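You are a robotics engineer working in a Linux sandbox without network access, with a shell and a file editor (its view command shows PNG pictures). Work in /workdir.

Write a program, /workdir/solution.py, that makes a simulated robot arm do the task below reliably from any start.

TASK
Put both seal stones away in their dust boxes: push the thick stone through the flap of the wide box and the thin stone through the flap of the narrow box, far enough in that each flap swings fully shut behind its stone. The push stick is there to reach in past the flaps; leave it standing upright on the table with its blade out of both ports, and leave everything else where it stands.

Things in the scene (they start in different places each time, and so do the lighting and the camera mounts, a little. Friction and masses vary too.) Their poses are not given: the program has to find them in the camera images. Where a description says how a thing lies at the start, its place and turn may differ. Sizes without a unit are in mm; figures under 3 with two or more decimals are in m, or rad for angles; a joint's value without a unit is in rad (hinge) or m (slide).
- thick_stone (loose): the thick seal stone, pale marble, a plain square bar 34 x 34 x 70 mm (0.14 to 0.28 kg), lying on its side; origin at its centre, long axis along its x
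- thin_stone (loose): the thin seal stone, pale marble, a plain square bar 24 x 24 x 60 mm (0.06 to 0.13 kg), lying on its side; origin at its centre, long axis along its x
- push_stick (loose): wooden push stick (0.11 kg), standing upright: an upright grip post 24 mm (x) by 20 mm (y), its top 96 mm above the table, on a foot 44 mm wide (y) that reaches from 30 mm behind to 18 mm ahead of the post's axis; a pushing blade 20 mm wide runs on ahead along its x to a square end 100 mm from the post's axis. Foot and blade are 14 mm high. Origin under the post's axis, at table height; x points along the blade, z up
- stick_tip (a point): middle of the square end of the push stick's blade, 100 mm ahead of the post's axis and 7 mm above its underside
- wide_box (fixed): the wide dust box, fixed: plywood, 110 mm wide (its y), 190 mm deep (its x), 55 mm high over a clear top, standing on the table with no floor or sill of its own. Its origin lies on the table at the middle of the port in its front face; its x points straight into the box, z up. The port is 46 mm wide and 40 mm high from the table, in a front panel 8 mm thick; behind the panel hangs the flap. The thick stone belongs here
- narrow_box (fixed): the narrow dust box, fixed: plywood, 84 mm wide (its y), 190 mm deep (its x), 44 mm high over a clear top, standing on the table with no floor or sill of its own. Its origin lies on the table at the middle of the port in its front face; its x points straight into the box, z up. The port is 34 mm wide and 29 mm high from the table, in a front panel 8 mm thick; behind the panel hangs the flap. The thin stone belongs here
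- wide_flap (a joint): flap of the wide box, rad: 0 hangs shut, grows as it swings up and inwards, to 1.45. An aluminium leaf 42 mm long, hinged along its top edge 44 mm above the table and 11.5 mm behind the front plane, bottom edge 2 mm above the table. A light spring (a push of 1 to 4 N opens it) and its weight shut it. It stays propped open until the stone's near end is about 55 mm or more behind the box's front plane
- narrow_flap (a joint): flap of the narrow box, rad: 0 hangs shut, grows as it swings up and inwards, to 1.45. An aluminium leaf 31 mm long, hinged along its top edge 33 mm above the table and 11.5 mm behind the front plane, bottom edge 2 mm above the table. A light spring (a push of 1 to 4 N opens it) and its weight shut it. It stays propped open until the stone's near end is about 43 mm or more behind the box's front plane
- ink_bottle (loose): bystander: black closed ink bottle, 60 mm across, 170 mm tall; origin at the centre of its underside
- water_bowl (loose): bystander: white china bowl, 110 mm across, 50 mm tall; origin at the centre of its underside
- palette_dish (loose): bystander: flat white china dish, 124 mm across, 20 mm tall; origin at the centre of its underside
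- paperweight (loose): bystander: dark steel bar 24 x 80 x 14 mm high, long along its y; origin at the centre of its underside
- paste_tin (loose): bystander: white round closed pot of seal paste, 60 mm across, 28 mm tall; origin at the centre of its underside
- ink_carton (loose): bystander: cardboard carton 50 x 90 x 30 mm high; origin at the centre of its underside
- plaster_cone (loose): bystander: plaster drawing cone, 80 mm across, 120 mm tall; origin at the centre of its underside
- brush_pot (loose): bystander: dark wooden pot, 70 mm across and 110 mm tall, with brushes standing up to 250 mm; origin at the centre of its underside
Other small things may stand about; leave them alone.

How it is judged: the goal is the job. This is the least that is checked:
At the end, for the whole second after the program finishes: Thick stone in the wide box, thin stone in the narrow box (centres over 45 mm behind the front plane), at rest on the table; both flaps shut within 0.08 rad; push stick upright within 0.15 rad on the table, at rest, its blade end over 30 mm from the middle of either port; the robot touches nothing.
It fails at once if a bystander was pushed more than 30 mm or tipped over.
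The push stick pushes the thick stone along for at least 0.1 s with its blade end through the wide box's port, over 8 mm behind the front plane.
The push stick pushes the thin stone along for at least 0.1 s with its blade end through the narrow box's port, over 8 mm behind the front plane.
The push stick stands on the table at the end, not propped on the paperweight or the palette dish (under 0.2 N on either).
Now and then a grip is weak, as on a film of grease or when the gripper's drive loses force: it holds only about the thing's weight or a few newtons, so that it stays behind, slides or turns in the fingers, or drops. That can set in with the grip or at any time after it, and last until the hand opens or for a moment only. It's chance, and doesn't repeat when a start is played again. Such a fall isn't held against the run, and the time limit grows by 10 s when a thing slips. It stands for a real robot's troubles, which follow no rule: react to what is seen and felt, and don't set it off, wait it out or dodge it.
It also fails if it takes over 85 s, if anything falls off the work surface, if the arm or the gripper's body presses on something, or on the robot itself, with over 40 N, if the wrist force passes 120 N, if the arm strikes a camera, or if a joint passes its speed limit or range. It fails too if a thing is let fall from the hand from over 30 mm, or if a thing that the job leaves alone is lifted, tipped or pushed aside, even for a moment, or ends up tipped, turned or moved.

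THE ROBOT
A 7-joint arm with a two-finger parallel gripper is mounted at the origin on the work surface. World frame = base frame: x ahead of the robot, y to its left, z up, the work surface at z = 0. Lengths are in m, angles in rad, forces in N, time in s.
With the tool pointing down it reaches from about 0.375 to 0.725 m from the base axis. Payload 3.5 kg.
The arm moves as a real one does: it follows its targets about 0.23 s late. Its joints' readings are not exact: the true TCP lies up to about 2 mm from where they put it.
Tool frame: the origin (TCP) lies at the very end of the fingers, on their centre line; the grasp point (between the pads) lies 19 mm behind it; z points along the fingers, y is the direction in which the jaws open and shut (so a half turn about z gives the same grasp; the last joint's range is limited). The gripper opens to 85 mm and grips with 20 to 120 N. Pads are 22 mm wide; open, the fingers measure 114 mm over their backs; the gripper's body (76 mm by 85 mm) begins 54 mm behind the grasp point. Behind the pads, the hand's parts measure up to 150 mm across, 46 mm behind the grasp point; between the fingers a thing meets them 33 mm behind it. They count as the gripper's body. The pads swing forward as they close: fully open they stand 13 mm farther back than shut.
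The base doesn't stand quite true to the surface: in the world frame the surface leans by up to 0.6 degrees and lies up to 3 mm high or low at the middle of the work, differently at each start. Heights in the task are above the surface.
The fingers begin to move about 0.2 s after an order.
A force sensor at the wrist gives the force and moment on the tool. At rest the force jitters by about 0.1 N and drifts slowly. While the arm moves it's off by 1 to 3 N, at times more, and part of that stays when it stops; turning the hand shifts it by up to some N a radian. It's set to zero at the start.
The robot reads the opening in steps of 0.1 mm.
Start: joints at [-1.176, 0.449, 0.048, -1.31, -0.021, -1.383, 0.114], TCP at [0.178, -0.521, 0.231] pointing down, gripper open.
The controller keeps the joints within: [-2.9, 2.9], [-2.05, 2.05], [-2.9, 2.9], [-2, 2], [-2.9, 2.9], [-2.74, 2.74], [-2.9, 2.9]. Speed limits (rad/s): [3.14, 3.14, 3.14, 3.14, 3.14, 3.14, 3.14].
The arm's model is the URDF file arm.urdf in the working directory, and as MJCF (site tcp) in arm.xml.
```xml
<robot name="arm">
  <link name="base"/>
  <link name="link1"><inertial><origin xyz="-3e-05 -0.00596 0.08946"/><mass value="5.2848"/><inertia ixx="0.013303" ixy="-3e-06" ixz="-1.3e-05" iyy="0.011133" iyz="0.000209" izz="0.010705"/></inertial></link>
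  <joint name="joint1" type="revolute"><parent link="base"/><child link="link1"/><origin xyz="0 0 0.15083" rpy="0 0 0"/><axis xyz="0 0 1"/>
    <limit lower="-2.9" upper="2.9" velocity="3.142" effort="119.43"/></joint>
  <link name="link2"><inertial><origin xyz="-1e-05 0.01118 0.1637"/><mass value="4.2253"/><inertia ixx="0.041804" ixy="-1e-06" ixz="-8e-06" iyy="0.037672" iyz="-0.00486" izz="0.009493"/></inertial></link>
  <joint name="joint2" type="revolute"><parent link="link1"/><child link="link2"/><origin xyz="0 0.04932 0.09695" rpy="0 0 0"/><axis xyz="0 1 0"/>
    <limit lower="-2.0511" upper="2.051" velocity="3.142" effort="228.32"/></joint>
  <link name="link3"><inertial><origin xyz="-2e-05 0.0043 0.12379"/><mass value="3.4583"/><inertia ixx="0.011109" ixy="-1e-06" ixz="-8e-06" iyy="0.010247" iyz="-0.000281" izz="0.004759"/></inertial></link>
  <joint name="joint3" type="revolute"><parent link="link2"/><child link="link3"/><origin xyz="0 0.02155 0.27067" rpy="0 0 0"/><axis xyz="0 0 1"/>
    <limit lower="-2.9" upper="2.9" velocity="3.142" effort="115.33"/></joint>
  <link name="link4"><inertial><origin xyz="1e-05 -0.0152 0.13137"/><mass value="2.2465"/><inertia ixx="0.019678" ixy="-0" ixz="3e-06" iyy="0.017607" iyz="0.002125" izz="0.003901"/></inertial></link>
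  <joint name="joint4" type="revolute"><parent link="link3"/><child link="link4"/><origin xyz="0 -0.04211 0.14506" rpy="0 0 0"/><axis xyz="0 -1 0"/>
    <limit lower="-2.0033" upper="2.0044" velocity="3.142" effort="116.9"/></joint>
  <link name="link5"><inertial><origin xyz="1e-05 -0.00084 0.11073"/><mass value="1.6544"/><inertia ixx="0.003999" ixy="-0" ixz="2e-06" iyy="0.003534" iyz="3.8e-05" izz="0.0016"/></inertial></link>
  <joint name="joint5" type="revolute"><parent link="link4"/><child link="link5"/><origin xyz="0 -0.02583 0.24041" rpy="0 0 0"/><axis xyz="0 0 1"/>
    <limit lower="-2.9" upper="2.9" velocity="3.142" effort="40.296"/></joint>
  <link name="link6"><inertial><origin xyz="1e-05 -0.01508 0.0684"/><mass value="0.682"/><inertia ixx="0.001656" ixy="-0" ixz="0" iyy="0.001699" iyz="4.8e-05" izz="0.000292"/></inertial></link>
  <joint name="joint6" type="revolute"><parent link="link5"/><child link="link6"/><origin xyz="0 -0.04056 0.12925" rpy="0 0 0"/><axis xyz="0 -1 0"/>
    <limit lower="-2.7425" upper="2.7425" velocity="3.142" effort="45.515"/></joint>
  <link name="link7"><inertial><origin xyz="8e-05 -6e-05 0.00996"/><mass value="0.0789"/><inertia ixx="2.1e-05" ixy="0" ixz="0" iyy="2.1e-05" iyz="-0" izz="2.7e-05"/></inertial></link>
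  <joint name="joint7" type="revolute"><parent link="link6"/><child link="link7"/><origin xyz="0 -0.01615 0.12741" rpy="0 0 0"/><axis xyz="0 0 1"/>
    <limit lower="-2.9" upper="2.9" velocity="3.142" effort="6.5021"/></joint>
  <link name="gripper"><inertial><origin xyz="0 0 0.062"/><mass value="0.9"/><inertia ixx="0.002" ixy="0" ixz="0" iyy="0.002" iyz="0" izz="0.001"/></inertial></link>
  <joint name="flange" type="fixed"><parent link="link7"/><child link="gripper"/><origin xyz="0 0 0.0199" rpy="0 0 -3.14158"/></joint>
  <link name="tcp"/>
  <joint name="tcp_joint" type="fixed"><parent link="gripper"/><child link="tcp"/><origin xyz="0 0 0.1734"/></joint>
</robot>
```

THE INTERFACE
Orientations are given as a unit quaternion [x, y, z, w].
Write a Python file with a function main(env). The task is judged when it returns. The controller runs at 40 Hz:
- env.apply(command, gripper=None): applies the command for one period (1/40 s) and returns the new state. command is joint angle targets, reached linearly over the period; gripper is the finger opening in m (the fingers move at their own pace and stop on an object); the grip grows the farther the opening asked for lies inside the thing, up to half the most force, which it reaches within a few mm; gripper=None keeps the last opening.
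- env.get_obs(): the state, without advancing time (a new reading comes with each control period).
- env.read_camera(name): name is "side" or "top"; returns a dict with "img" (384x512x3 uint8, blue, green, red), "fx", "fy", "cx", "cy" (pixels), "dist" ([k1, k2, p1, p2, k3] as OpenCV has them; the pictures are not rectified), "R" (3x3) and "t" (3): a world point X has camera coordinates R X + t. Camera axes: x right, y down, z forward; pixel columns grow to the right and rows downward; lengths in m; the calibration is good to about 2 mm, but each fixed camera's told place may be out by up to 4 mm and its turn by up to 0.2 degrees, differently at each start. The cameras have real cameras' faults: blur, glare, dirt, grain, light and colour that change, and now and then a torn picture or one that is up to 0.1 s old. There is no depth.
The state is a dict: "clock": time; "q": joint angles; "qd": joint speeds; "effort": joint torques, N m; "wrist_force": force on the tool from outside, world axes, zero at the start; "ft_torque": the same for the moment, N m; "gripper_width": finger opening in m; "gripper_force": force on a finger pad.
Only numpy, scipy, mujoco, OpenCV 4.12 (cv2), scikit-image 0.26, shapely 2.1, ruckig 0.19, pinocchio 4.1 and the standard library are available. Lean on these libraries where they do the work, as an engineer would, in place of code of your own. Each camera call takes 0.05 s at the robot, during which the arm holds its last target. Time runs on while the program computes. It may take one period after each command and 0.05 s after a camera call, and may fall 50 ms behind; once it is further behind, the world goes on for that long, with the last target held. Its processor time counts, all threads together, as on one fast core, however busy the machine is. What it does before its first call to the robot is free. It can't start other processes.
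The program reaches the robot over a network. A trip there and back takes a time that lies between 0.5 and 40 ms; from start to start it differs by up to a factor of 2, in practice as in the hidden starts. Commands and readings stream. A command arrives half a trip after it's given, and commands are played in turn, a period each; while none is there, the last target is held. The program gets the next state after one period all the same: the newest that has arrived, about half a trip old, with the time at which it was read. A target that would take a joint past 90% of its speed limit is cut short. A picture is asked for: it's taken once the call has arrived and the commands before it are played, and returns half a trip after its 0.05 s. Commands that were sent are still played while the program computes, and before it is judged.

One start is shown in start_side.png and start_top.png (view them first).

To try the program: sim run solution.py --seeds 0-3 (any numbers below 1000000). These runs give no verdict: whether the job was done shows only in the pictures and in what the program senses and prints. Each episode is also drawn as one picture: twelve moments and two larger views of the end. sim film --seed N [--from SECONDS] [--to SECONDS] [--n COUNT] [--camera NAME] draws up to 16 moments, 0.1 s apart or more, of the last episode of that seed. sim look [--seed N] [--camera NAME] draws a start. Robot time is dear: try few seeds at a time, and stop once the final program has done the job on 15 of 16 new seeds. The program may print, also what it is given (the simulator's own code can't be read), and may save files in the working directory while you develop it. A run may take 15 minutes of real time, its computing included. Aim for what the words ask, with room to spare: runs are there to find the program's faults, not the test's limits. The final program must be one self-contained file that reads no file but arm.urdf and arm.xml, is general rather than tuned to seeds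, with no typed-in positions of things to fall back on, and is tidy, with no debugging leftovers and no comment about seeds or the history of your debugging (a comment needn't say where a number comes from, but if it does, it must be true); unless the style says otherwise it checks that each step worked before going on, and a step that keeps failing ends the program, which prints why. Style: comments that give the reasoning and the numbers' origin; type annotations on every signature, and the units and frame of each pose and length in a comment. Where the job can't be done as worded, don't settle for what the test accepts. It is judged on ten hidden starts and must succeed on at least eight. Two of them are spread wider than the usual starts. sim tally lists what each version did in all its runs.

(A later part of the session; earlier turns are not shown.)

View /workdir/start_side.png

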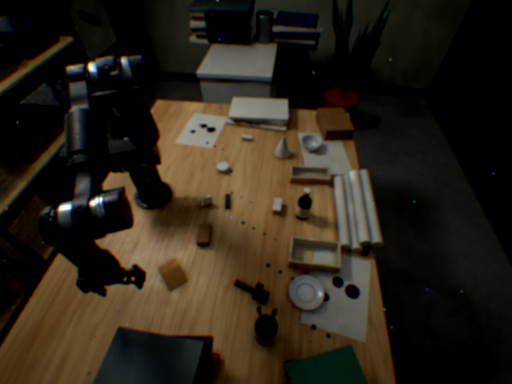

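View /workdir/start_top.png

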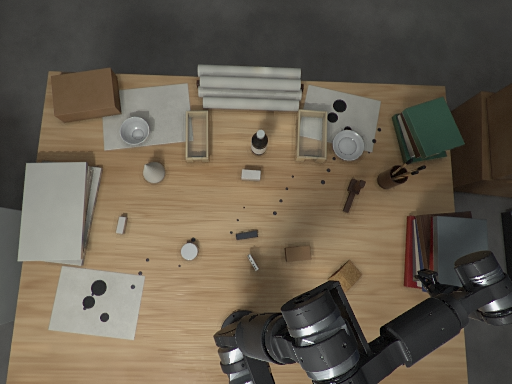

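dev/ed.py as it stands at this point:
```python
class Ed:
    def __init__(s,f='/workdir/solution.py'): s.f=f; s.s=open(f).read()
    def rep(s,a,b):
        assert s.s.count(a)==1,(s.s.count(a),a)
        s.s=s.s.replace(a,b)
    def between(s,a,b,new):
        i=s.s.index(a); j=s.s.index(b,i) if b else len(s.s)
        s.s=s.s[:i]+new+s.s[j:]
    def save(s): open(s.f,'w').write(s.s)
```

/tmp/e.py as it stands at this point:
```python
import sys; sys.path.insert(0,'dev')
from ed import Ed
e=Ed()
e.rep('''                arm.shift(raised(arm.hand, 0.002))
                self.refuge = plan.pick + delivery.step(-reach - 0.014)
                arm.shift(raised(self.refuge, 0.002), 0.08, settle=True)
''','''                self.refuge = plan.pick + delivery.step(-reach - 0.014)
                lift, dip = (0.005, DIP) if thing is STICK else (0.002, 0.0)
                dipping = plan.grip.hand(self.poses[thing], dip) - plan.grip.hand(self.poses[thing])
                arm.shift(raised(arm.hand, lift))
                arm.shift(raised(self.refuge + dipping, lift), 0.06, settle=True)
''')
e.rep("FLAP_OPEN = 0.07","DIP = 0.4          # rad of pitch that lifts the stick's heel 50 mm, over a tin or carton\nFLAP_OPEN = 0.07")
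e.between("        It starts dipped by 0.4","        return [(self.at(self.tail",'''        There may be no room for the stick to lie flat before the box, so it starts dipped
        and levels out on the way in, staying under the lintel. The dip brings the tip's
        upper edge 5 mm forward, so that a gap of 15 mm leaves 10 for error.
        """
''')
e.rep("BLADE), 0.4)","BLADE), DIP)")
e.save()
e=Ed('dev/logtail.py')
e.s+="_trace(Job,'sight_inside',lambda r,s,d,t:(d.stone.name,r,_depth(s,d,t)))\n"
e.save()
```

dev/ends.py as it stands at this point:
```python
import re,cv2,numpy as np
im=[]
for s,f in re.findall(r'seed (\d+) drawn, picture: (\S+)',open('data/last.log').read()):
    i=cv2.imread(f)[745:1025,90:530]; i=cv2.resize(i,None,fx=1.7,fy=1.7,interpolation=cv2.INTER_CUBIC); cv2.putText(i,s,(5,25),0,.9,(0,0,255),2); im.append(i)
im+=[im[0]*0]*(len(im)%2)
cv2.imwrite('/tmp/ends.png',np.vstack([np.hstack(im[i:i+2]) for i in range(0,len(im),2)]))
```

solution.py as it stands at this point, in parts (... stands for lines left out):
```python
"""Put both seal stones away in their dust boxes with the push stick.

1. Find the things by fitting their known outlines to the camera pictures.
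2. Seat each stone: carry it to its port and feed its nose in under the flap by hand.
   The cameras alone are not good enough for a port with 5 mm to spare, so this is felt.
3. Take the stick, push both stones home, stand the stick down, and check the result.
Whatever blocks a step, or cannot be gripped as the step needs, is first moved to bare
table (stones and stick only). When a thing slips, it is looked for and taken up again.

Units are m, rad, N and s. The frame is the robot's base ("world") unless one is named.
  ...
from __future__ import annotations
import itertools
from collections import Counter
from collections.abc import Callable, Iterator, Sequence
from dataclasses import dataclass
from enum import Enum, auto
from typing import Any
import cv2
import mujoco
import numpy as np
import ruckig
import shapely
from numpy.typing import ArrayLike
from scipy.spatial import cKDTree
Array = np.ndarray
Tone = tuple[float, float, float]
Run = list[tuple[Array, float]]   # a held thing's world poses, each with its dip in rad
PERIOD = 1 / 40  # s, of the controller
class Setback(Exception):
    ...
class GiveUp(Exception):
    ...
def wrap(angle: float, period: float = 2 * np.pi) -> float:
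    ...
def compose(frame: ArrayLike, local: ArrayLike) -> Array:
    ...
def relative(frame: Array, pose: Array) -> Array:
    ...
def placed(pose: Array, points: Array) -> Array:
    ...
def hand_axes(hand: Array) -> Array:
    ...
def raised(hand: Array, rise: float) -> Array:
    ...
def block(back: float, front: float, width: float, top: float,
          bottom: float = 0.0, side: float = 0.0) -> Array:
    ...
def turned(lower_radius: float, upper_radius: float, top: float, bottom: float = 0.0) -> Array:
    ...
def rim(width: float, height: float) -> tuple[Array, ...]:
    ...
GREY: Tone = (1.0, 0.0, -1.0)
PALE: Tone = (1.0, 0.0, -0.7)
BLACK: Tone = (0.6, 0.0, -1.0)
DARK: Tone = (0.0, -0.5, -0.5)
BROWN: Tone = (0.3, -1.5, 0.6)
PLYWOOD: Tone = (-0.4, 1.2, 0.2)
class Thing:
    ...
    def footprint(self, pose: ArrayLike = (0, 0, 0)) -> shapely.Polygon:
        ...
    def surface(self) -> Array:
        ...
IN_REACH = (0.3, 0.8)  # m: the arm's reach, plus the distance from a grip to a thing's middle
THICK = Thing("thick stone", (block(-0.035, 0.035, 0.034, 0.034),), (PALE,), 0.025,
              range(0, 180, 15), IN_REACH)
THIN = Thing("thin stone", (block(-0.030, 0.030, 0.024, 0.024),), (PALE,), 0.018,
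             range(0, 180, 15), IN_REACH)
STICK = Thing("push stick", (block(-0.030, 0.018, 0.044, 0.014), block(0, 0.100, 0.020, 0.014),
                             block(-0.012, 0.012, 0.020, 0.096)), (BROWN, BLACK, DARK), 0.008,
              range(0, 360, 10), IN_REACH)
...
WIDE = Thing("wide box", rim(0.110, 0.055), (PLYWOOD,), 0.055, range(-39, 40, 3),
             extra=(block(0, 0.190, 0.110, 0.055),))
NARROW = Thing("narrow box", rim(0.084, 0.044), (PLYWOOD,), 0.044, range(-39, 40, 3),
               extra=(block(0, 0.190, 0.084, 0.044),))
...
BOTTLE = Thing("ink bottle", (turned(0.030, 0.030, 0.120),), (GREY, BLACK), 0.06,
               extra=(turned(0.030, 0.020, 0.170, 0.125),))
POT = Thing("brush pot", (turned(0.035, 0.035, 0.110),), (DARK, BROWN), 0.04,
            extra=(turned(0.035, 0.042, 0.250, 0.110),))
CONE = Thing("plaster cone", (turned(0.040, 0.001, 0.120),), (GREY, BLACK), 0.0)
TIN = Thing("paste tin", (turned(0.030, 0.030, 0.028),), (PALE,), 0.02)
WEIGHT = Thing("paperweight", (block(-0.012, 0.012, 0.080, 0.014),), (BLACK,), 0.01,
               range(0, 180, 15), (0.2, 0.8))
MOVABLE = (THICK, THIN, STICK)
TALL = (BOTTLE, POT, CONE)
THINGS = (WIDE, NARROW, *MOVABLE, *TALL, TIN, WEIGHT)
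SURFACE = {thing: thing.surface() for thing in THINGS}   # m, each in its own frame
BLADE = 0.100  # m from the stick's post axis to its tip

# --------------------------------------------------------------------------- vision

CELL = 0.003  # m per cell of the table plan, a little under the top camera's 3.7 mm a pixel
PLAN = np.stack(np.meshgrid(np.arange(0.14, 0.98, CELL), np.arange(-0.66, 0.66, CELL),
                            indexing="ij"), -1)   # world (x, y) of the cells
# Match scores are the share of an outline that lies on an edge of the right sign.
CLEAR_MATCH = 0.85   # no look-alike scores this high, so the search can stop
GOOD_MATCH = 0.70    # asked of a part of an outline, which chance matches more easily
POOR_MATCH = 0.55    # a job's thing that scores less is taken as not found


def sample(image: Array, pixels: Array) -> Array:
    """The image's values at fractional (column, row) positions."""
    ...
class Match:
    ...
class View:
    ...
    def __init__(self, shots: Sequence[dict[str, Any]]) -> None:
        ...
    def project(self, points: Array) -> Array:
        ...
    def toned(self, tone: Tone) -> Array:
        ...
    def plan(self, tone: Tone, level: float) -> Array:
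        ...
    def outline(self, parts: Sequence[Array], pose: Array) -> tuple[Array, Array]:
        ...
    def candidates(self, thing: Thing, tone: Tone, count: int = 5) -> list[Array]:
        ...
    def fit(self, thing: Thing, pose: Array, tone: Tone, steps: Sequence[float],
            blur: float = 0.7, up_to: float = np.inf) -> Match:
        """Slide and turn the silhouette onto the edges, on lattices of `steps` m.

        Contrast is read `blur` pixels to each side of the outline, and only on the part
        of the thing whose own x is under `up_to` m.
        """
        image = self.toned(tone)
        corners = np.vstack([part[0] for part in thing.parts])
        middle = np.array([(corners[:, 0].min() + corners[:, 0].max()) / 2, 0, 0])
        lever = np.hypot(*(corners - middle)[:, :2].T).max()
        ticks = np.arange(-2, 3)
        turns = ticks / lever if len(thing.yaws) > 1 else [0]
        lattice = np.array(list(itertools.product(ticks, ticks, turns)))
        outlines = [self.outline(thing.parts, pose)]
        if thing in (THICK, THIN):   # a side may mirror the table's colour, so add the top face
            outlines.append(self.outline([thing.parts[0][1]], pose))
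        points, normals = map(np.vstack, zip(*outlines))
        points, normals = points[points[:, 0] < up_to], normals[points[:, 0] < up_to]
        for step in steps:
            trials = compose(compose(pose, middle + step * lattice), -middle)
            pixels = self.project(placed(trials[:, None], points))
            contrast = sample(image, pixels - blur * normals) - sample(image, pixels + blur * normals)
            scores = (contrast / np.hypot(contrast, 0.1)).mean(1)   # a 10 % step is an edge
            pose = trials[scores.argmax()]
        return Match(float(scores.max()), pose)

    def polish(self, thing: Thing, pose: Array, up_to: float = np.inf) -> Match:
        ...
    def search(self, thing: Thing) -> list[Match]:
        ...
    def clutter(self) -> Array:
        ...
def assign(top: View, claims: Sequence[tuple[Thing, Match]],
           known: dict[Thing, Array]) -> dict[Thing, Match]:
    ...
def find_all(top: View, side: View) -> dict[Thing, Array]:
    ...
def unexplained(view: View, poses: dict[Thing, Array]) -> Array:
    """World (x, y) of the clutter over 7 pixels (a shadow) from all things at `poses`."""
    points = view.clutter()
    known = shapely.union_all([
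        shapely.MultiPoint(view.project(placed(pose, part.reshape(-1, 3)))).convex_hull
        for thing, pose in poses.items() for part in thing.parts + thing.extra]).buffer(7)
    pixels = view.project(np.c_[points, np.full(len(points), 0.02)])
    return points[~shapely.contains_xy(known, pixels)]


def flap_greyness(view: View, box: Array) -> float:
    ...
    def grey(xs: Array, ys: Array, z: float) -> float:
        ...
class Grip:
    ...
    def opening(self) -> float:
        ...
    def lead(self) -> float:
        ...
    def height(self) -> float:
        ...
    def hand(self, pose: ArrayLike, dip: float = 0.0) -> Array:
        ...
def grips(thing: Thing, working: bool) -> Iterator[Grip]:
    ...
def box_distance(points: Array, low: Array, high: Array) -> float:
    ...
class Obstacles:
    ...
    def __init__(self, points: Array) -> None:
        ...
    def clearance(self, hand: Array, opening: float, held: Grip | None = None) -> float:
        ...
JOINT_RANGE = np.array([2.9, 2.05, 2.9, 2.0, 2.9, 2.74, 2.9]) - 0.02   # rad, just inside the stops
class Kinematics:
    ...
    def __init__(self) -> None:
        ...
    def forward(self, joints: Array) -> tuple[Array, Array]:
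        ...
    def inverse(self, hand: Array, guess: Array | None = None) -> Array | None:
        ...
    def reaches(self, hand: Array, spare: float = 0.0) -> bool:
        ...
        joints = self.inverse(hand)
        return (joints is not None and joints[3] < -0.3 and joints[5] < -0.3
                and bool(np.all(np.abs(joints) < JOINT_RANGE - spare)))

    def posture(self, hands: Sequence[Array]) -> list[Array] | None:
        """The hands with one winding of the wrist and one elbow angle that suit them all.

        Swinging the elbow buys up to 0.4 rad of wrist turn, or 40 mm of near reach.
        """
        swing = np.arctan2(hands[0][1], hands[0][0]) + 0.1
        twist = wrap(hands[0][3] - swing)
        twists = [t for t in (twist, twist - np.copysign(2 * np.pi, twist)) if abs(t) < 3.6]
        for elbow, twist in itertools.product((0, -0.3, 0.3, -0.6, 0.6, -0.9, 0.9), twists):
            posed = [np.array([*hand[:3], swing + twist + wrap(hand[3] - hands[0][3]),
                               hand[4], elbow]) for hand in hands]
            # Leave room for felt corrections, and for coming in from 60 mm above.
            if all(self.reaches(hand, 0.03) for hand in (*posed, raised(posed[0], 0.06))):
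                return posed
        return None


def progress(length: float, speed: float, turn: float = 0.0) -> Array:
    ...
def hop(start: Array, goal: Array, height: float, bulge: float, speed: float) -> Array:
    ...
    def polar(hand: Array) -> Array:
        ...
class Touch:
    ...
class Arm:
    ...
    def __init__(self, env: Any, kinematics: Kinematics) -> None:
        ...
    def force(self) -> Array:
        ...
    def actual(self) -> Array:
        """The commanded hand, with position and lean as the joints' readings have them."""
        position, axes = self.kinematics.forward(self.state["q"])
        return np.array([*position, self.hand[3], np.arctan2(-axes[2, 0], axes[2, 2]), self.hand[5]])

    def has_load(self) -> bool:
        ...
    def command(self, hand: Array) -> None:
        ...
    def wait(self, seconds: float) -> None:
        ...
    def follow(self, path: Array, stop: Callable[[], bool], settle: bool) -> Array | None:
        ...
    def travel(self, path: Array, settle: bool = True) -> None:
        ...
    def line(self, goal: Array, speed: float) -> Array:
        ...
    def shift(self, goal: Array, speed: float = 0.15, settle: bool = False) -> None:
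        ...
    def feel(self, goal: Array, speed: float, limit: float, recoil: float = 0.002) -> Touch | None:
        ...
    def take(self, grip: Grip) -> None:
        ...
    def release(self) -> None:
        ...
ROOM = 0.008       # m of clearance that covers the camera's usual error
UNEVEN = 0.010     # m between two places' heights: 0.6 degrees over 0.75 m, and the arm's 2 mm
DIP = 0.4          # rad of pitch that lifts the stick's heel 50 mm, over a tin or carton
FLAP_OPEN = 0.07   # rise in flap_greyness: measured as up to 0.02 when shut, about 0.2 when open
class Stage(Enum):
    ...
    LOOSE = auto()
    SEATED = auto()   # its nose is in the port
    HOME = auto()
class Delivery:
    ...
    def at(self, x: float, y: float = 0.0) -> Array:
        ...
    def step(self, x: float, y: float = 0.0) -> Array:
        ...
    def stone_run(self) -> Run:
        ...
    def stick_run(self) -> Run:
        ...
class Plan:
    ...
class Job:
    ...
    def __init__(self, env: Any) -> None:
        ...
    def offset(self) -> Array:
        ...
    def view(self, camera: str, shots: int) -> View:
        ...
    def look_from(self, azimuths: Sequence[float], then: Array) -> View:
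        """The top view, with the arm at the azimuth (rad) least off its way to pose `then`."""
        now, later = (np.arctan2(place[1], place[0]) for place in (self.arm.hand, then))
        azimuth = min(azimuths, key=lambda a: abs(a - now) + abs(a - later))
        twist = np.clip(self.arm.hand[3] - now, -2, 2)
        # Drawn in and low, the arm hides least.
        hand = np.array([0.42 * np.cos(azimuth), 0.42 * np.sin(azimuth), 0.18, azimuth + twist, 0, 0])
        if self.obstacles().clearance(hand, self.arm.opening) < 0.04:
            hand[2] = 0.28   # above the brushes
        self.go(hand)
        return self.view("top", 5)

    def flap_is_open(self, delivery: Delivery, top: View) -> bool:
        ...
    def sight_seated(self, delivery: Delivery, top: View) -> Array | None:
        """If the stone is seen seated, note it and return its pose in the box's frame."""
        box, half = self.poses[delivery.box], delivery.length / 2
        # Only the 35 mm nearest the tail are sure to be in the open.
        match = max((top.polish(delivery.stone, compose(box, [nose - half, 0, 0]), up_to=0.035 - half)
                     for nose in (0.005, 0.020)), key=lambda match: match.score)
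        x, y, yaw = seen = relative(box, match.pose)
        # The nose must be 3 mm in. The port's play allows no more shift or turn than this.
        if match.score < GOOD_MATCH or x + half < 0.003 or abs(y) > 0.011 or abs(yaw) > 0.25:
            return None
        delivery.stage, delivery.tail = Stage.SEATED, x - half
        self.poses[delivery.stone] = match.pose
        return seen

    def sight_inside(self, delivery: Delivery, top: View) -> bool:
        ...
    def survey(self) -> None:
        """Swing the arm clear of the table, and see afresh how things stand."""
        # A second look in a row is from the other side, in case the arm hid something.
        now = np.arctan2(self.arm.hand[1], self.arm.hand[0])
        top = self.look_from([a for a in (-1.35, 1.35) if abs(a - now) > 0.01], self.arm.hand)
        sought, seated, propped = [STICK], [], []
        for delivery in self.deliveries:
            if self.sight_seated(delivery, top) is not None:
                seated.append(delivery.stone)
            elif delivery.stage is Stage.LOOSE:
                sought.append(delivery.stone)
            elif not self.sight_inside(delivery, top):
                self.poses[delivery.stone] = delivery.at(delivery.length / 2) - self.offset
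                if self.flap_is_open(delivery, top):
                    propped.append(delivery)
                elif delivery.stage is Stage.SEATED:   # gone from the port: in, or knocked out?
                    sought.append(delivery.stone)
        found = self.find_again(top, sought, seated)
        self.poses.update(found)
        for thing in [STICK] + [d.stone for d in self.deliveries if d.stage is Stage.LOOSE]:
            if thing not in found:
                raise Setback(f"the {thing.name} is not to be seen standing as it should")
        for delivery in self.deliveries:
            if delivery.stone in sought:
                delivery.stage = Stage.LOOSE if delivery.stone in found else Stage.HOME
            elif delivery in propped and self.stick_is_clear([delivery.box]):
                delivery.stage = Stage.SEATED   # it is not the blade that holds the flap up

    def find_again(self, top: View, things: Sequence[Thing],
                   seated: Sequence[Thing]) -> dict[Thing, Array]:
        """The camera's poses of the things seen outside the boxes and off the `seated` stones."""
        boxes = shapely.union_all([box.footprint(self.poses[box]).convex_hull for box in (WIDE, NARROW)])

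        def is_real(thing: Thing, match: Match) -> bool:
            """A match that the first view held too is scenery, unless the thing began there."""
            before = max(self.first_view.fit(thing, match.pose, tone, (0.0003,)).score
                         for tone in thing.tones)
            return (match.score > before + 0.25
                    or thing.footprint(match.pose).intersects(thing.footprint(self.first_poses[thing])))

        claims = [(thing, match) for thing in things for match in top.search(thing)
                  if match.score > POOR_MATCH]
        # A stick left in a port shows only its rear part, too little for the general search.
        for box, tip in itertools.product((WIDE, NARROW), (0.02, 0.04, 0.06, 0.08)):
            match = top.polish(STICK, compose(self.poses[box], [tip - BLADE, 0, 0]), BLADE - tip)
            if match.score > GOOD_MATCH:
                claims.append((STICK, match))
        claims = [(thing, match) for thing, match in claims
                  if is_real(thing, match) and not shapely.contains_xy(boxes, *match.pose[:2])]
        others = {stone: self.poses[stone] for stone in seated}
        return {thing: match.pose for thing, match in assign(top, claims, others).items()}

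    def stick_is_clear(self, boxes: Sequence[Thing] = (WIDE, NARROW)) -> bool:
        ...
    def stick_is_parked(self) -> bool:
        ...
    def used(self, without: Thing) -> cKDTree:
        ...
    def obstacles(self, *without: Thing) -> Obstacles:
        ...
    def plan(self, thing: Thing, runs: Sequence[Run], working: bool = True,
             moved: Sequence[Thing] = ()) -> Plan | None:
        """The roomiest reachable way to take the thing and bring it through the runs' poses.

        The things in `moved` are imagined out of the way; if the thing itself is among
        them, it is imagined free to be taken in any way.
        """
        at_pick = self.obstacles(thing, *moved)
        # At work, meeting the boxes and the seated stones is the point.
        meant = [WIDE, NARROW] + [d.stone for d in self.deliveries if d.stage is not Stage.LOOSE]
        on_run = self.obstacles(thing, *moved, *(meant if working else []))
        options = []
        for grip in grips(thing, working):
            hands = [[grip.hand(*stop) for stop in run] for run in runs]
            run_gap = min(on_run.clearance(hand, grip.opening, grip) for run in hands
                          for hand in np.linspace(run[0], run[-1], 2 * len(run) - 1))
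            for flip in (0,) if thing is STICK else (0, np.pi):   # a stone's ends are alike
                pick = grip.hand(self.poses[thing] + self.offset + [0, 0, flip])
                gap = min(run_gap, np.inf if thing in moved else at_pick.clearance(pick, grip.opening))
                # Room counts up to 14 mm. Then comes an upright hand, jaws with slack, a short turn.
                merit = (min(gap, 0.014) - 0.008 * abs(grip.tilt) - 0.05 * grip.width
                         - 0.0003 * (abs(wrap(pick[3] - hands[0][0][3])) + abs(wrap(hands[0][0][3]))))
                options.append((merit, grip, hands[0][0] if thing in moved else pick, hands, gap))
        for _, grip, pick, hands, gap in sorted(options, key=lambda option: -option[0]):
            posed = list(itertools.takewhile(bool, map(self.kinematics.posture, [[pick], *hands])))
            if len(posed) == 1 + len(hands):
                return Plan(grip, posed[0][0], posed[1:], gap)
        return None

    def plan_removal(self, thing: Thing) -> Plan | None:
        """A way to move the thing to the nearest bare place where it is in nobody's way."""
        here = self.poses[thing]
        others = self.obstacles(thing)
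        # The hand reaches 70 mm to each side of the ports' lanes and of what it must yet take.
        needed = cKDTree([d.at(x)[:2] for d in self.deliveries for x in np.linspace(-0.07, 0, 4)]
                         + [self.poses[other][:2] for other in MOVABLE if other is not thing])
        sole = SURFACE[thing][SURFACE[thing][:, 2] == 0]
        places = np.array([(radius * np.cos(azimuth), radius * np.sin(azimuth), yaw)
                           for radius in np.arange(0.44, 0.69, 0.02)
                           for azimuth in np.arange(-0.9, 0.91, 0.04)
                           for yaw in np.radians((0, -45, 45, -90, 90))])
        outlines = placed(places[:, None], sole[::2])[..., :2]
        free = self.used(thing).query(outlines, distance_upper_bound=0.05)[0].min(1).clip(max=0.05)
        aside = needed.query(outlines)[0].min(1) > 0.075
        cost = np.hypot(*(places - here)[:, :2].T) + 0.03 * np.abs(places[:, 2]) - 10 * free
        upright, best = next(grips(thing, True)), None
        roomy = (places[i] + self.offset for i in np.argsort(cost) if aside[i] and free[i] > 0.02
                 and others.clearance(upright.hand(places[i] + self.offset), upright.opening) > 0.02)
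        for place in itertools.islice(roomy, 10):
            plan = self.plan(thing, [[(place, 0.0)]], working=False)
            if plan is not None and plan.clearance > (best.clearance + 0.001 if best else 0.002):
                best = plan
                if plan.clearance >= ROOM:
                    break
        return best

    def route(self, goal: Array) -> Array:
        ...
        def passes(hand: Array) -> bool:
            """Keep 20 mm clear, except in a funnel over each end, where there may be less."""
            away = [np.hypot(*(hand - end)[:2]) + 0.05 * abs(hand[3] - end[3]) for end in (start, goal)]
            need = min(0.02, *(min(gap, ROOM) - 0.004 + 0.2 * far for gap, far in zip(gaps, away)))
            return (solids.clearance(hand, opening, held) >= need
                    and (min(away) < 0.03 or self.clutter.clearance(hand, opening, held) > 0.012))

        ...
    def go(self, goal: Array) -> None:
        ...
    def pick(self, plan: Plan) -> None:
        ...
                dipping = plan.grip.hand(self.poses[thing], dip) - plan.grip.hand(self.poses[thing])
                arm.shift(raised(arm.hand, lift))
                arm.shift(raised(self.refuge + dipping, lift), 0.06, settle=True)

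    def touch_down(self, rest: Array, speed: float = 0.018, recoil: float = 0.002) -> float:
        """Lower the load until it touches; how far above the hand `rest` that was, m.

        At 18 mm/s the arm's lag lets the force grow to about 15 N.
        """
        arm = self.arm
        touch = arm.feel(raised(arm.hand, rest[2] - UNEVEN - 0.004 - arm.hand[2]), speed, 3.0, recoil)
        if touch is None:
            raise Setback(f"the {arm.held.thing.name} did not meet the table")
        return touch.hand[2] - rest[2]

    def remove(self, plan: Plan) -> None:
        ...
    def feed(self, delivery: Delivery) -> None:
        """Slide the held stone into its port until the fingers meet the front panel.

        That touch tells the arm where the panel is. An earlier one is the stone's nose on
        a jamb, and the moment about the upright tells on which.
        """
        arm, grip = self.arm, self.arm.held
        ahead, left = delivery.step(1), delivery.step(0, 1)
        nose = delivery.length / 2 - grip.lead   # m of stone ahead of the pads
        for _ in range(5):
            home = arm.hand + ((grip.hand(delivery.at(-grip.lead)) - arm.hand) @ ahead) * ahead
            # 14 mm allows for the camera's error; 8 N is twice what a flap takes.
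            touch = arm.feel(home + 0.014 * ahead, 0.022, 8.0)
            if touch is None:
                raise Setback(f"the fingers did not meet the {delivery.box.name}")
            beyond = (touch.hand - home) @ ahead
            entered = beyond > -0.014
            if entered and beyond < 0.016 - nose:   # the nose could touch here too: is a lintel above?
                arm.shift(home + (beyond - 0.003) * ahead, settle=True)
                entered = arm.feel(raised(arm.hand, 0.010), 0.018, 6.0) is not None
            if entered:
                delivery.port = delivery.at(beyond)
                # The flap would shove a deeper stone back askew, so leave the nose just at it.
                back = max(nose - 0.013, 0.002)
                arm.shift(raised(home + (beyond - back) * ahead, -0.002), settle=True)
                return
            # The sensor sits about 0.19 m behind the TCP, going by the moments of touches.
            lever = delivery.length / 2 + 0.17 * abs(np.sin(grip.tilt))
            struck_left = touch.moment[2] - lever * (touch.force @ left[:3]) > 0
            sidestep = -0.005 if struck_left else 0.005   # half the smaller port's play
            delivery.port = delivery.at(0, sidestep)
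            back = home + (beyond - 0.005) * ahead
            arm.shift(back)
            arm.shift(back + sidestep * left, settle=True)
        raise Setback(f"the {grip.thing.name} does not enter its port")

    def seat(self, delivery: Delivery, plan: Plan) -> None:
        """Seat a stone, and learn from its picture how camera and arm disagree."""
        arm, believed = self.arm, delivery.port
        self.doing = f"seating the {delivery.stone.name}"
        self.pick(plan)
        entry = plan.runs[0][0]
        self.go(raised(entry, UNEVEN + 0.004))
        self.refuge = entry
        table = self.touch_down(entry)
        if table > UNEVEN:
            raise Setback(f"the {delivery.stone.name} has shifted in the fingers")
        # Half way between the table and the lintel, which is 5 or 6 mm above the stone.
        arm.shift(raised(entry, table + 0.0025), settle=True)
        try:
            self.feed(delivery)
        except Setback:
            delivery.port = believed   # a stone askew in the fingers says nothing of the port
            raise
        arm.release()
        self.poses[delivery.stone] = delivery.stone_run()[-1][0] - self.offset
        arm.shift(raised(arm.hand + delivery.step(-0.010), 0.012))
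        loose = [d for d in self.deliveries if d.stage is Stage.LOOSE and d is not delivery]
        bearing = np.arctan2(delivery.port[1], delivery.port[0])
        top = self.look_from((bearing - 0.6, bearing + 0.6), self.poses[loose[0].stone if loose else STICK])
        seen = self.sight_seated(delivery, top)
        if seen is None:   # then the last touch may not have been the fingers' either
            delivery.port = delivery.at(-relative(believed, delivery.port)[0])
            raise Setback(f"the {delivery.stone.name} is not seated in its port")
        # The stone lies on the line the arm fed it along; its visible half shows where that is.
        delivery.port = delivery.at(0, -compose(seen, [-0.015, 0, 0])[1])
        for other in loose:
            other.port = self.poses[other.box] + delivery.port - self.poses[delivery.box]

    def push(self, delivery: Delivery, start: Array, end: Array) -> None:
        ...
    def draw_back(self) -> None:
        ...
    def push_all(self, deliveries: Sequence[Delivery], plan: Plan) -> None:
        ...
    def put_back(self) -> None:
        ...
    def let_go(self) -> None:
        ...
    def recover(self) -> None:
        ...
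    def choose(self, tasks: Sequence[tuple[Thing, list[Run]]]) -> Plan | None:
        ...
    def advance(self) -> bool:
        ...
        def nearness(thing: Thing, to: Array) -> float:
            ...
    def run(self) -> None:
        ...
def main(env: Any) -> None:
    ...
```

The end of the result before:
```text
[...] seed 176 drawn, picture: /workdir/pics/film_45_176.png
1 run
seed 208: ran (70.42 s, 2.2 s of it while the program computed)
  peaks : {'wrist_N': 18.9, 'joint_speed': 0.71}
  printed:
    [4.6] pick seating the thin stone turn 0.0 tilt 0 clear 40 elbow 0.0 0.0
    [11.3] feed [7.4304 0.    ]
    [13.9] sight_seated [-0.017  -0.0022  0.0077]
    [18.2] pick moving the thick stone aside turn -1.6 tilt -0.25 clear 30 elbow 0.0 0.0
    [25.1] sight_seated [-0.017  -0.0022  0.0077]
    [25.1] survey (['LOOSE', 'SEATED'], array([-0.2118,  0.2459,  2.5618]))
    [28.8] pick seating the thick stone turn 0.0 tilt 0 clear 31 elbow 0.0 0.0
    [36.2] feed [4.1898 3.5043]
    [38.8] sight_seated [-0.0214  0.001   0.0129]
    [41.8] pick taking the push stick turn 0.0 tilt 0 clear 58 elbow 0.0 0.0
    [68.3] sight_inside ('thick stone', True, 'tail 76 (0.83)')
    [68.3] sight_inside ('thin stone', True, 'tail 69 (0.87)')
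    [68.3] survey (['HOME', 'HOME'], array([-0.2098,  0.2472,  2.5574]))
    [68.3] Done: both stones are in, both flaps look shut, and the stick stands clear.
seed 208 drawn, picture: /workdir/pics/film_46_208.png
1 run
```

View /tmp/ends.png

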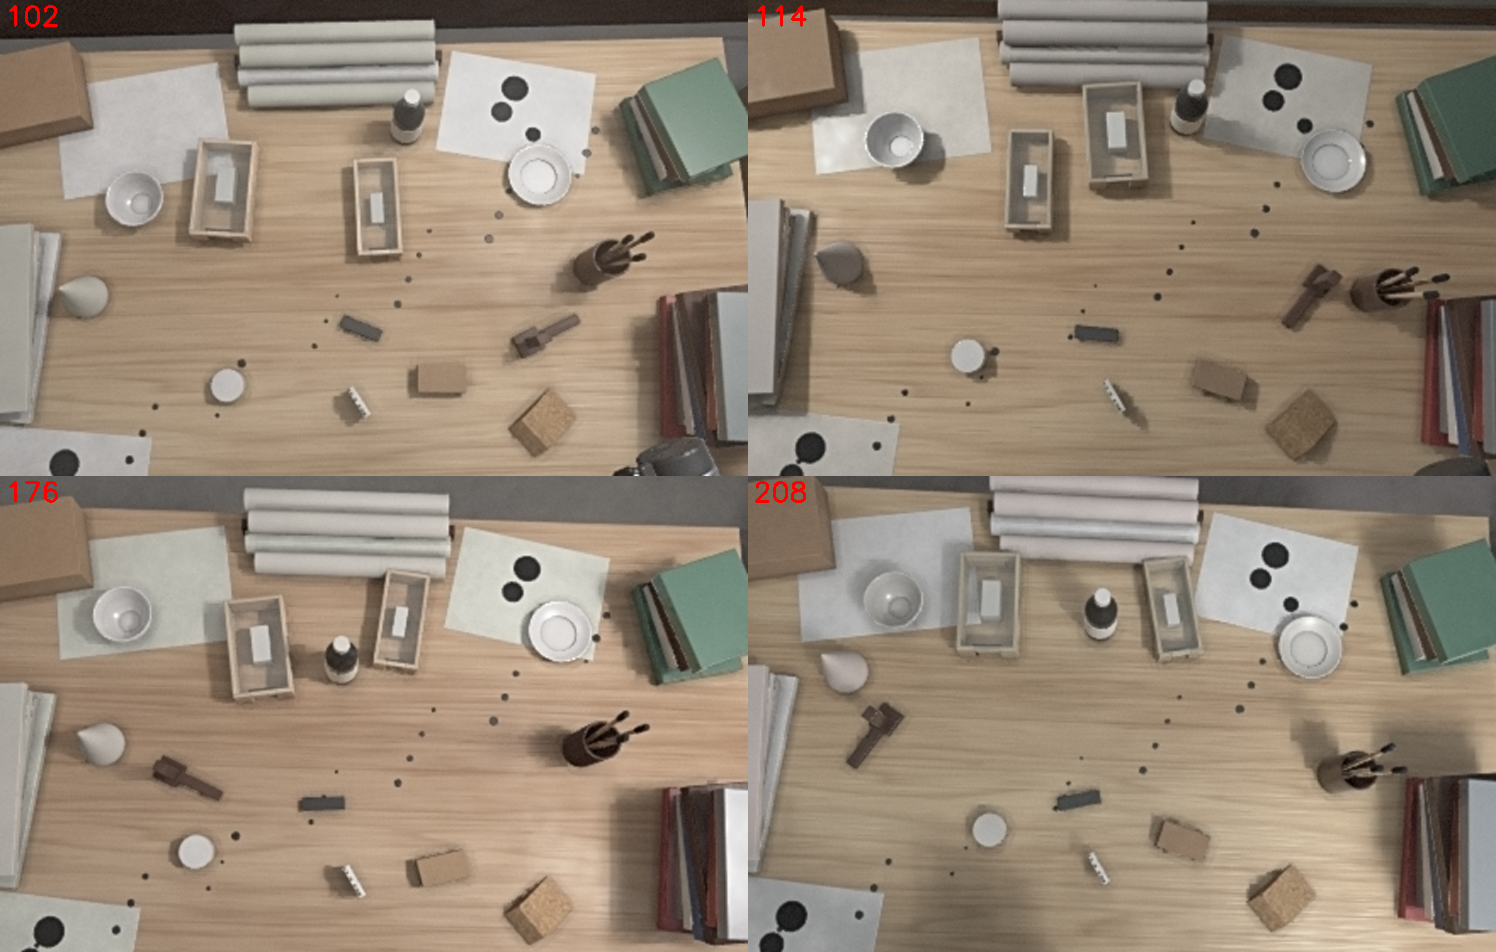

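```bash
cd /workdir; cat > /tmp/e.py <<'E'
import sys; sys.path.insert(0,'dev')
from ed import Ed
e=Ed()
e.rep("carry it to its port and feed its nose in under the flap by hand.","carry it to its box and leave it with just its nose in the port.")
e.rep("no look-alike scores this high","look-alikes seldom score this high")
e.rep("grow to about 15 N","grow to about 20 N")
e.rep("buys up to 0.4 rad of wrist turn, or 40 mm","buys about 0.4 rad of wrist turn, or 40 mm")
e.rep("contrast = sample(image, pixels - blur * normals) - sample(image, pixels + blur * normals)","contrast = (sample(image, pixels - blur * normals)\n                        - sample(image, pixels + blur * normals))")
e.rep("        return np.array([*position, self.hand[3], np.arctan2(-axes[2, 0], axes[2, 2]), self.hand[5]])","        tilt = np.arctan2(-axes[2, 0], axes[2, 2])\n        return np.array([*position, self.hand[3], tilt, self.hand[5]])")
e.rep("        hand = np.array([0.42 * np.cos(azimuth), 0.42 * np.sin(azimuth), 0.18, azimuth + twist, 0, 0])","        x, y, yaw = compose([0, 0, azimuth], [0.42, 0, twist])\n        hand = np.array([x, y, 0.18, yaw, 0, 0])")
e.rep("# Drawn in and low, the arm hides least.","# Drawn in (0.42 m from the base axis) and low (0.18 m), the arm hides least.")
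e.rep('''        match = max((top.polish(delivery.stone, compose(box, [nose - half, 0, 0]), up_to=0.035 - half)
                     for nose in (0.005, 0.020)), key=lambda match: match.score)''','''        guesses = (compose(box, [nose - half, 0, 0]) for nose in (0.005, 0.020))
        match = max((top.polish(delivery.stone, guess, up_to=0.035 - half) for guess in guesses),
                    key=lambda match: match.score)''')
e.rep(".convex_hull for box in (WIDE, NARROW)])",".convex_hull\n                                   for box in (WIDE, NARROW)])")
e.rep('''            return (match.score > before + 0.25
                    or thing.footprint(match.pose).intersects(thing.footprint(self.first_poses[thing])))''','''            began = thing.footprint(self.first_poses[thing])
            return match.score > before + 0.25 or thing.footprint(match.pose).intersects(began)''')
e.between("                gap = min(run_gap, np.inf","                options.append",'''                gap = run_gap
                if thing not in moved:
                    gap = min(gap, at_pick.clearance(pick, grip.opening))
                turning = abs(wrap(pick[3] - hands[0][0][3])) + abs(wrap(hands[0][0][3]))
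                # Room counts up to 14 mm; then an upright hand, slack in the jaws, a short turn.
                merit = (min(gap, 0.014) - 0.008 * abs(grip.tilt) - 0.05 * grip.width
                         - 0.0003 * turning)
''')
e.between("        roomy = (places[i]","        for place in itertools.islice",'''        bare = (places[i] + self.offset for i in np.argsort(cost) if aside[i] and free[i] > 0.02)
        roomy = (p for p in bare if others.clearance(upright.hand(p), upright.opening) > 0.02)
''')
e.rep("        cost = np.hypot(*(places","        # A millimetre more of bare table around it (up to 50) is worth ten of travel.\n        cost = np.hypot(*(places")
e.rep("        sole = SURFACE[thing][SURFACE[thing][:, 2] == 0]\n","        sole = SURFACE[thing][SURFACE[thing][:, 2] == 0]\n        # World poses over the part of the table that an upright hand reaches with ease.\n")
e.rep(" + 0.05 * abs(hand[3] - end[3]) for end in (start, goal)]"," + 0.05 * abs(hand[3] - end[3])\n                    for end in (start, goal)]")
e.rep('''        for delivery in self.deliveries:
            x, y, _ = relative(self.poses[delivery.box], placed(self.poses[thing], SURFACE[thing])).T
''','''        surface = placed(self.poses[thing], SURFACE[thing])
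        for delivery in self.deliveries:
            x, y, _ = relative(self.poses[delivery.box], surface).T   # m, box frame
''')
e.rep("        touch = arm.feel(raised(arm.hand, rest[2] - UNEVEN - 0.004 - arm.hand[2]), speed, 3.0, recoil)","        lowest = raised(arm.hand, rest[2] - UNEVEN - 0.004 - arm.hand[2])\n        touch = arm.feel(lowest, speed, 3.0, recoil)   # 3 N is just above the sensor's error")
e.rep("            if entered and beyond < 0.016 - nose:   # the nose could touch here too: is a lintel above?\n","            if entered and beyond < 0.016 - nose:\n                # The nose could touch here too, so feel whether the lintel is above it.\n")
e.rep("        top = self.look_from((bearing - 0.6, bearing + 0.6), self.poses[loose[0].stone if loose else STICK])","        top = self.look_from((bearing - 0.6, bearing + 0.6),   # far enough to uncover the port\n                             self.poses[loose[0].stone if loose else STICK])")
e.save()
E
python /tmp/e.py; awk 'length>100{print NR": "$0}' solution.py; grep -n -i "seed\|debug" solution.py; python - <<'E'
import ast
for n in ast.walk(ast.parse(open('solution.py').read())):
    if isinstance(n,ast.FunctionDef) and (n.returns is None or any(a.annotation is None and a.arg!='self' for a in n.args.args)): print('unannotated',n.name)
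E
OMP_NUM_THREADS=1 python dev/dry.py; sim run solution.py --seeds 5000-5007 > data/last.log; sed 's/(forces smoothed.*limit)//' data/last.log | grep -v drawn; python dev/ends.py; sim tally
```

View /tmp/ends.png

```text
11 55s cpu 3.5 v 2.3 seat-thick(0.0,0,c38) seat-thin (0.0,0,c1000) taki-push (0.0,0,c7) 
155 68s cpu 3.3 v 2.0 movi-thick(0.0,0,c16) seat-thin (0.0,0,c29) movi-push (0.0,0,c50) seat-thick(0.0,0,c46) taki-push (0.0,0,c70) 
176 56s cpu 3.2 v 2.4 seat-thick(0.0,0,c26) seat-thin (0.0,-0.5,c8) taki-push (0.0,-0.5,c22) 
[[54.    3.21  2.1 ]
 [62.38  4.    2.39]
 [69.1   4.79  2.4 ]] Counter({3: 115, 4: 25, 5: 1}) 0 of 141
seed 5000: ran (54.84 s, 1.88 s of it while the program computed)
  peaks : {'wrist_N': 18.69, 'joint_speed': 0.44}
  printed:
    Done: both stones are in, both flaps look shut, and the stick stands clear.
seed 5001: ran (56.9 s, 1.48 s of it while the program computed)
  peaks : {'wrist_N': 27.26, 'joint_speed': 0.64}
  printed:
    Done: both stones are in, both flaps look shut, and the stick stands clear.
seed 5002: ran (70.9 s, 3.75 s of it while the program computed)
  peaks : {'wrist_N': 30.4, 'joint_speed': 0.63}
  printed:
    Setback while pushing the thick stone: the push stick slipped.
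    Done: both stones are in, both flaps look shut, and the stick stands clear.
seed 5003: ran (57.83 s, 2.31 s of it while the program computed)
  peaks : {'wrist_N': 15.94, 'joint_speed': 0.75}
  printed:
    Done: both stones are in, both flaps look shut, and the stick stands clear.
seed 5004: ran (57.04 s, 2.01 s of it while the program computed)
  peaks : {'wrist_N': 21.42, 'joint_speed': 0.71}
  printed:
    Done: both stones are in, both flaps look shut, and the stick stands clear.
seed 5005: ran (65.11 s, 1.67 s of it while the program computed)
  peaks : {'wrist_N': 18.53, 'joint_speed': 0.6}
  printed:
    Done: both stones are in, both flaps look shut, and the stick stands clear.
seed 5006: ran (56.3 s, 1.84 s of it while the program computed)
  peaks : {'wrist_N': 20.48, 'joint_speed': 0.59}
  printed:
    Done: both stones are in, both flaps look shut, and the stick stands clear.
seed 5007: ran (59.6 s, 1.47 s of it while the program computed)
  peaks : {'wrist_N': 22.91, 'joint_speed': 0.65}
  printed:
    Done: both stones are in, both flaps look shut, and the stick stands clear.
8 run
version 1, dev/capture.py: 27 runs, on seeds 0-23; peak wrist force 0 N, highest fall 0 mm, largest shift of a thing to be left alone 0 mm
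version 2, dev/logged.py: 1 runs, on seeds 1; peak wrist force 33 N, highest fall 0 mm, largest shift of a thing to be left alone 0 mm
version 3, dev/logged.py: 2 runs, on seeds 1-2; peak wrist force 24 N, highest fall 0 mm, largest shift of a thing to be left alone 0 mm
version 4, dev/logged.py: 4 runs, on seeds 3-6; peak wrist force 23 N, highest fall 0 mm, largest shift of a thing to be left alone 0 mm
version 5, dev/logged.py: 6 runs, on seeds 9-14; peak wrist force 118 N, highest fall 0 mm, largest shift of a thing to be left alone 0 mm
version 6, dev/logged.py: 1 runs, on seeds 11; peak wrist force 19 N, highest fall 5 mm, largest shift of a thing to be left alone 0 mm
version 7, dev/logged.py: 1 runs, on seeds 20; peak wrist force 23 N, highest fall 0 mm, largest shift of a thing to be left alone 0 mm
version 8, dev/logged.py: 4 runs, on seeds 102,114,176,208; peak wrist force 27 N, highest fall 0 mm, largest shift of a thing to be left alone 0 mm
version 9, solution.py as it stands: 8 runs, on seeds 5000-5007; peak wrist force 30 N, highest fall 0 mm, largest shift of a thing to be left alone 0 mm
```

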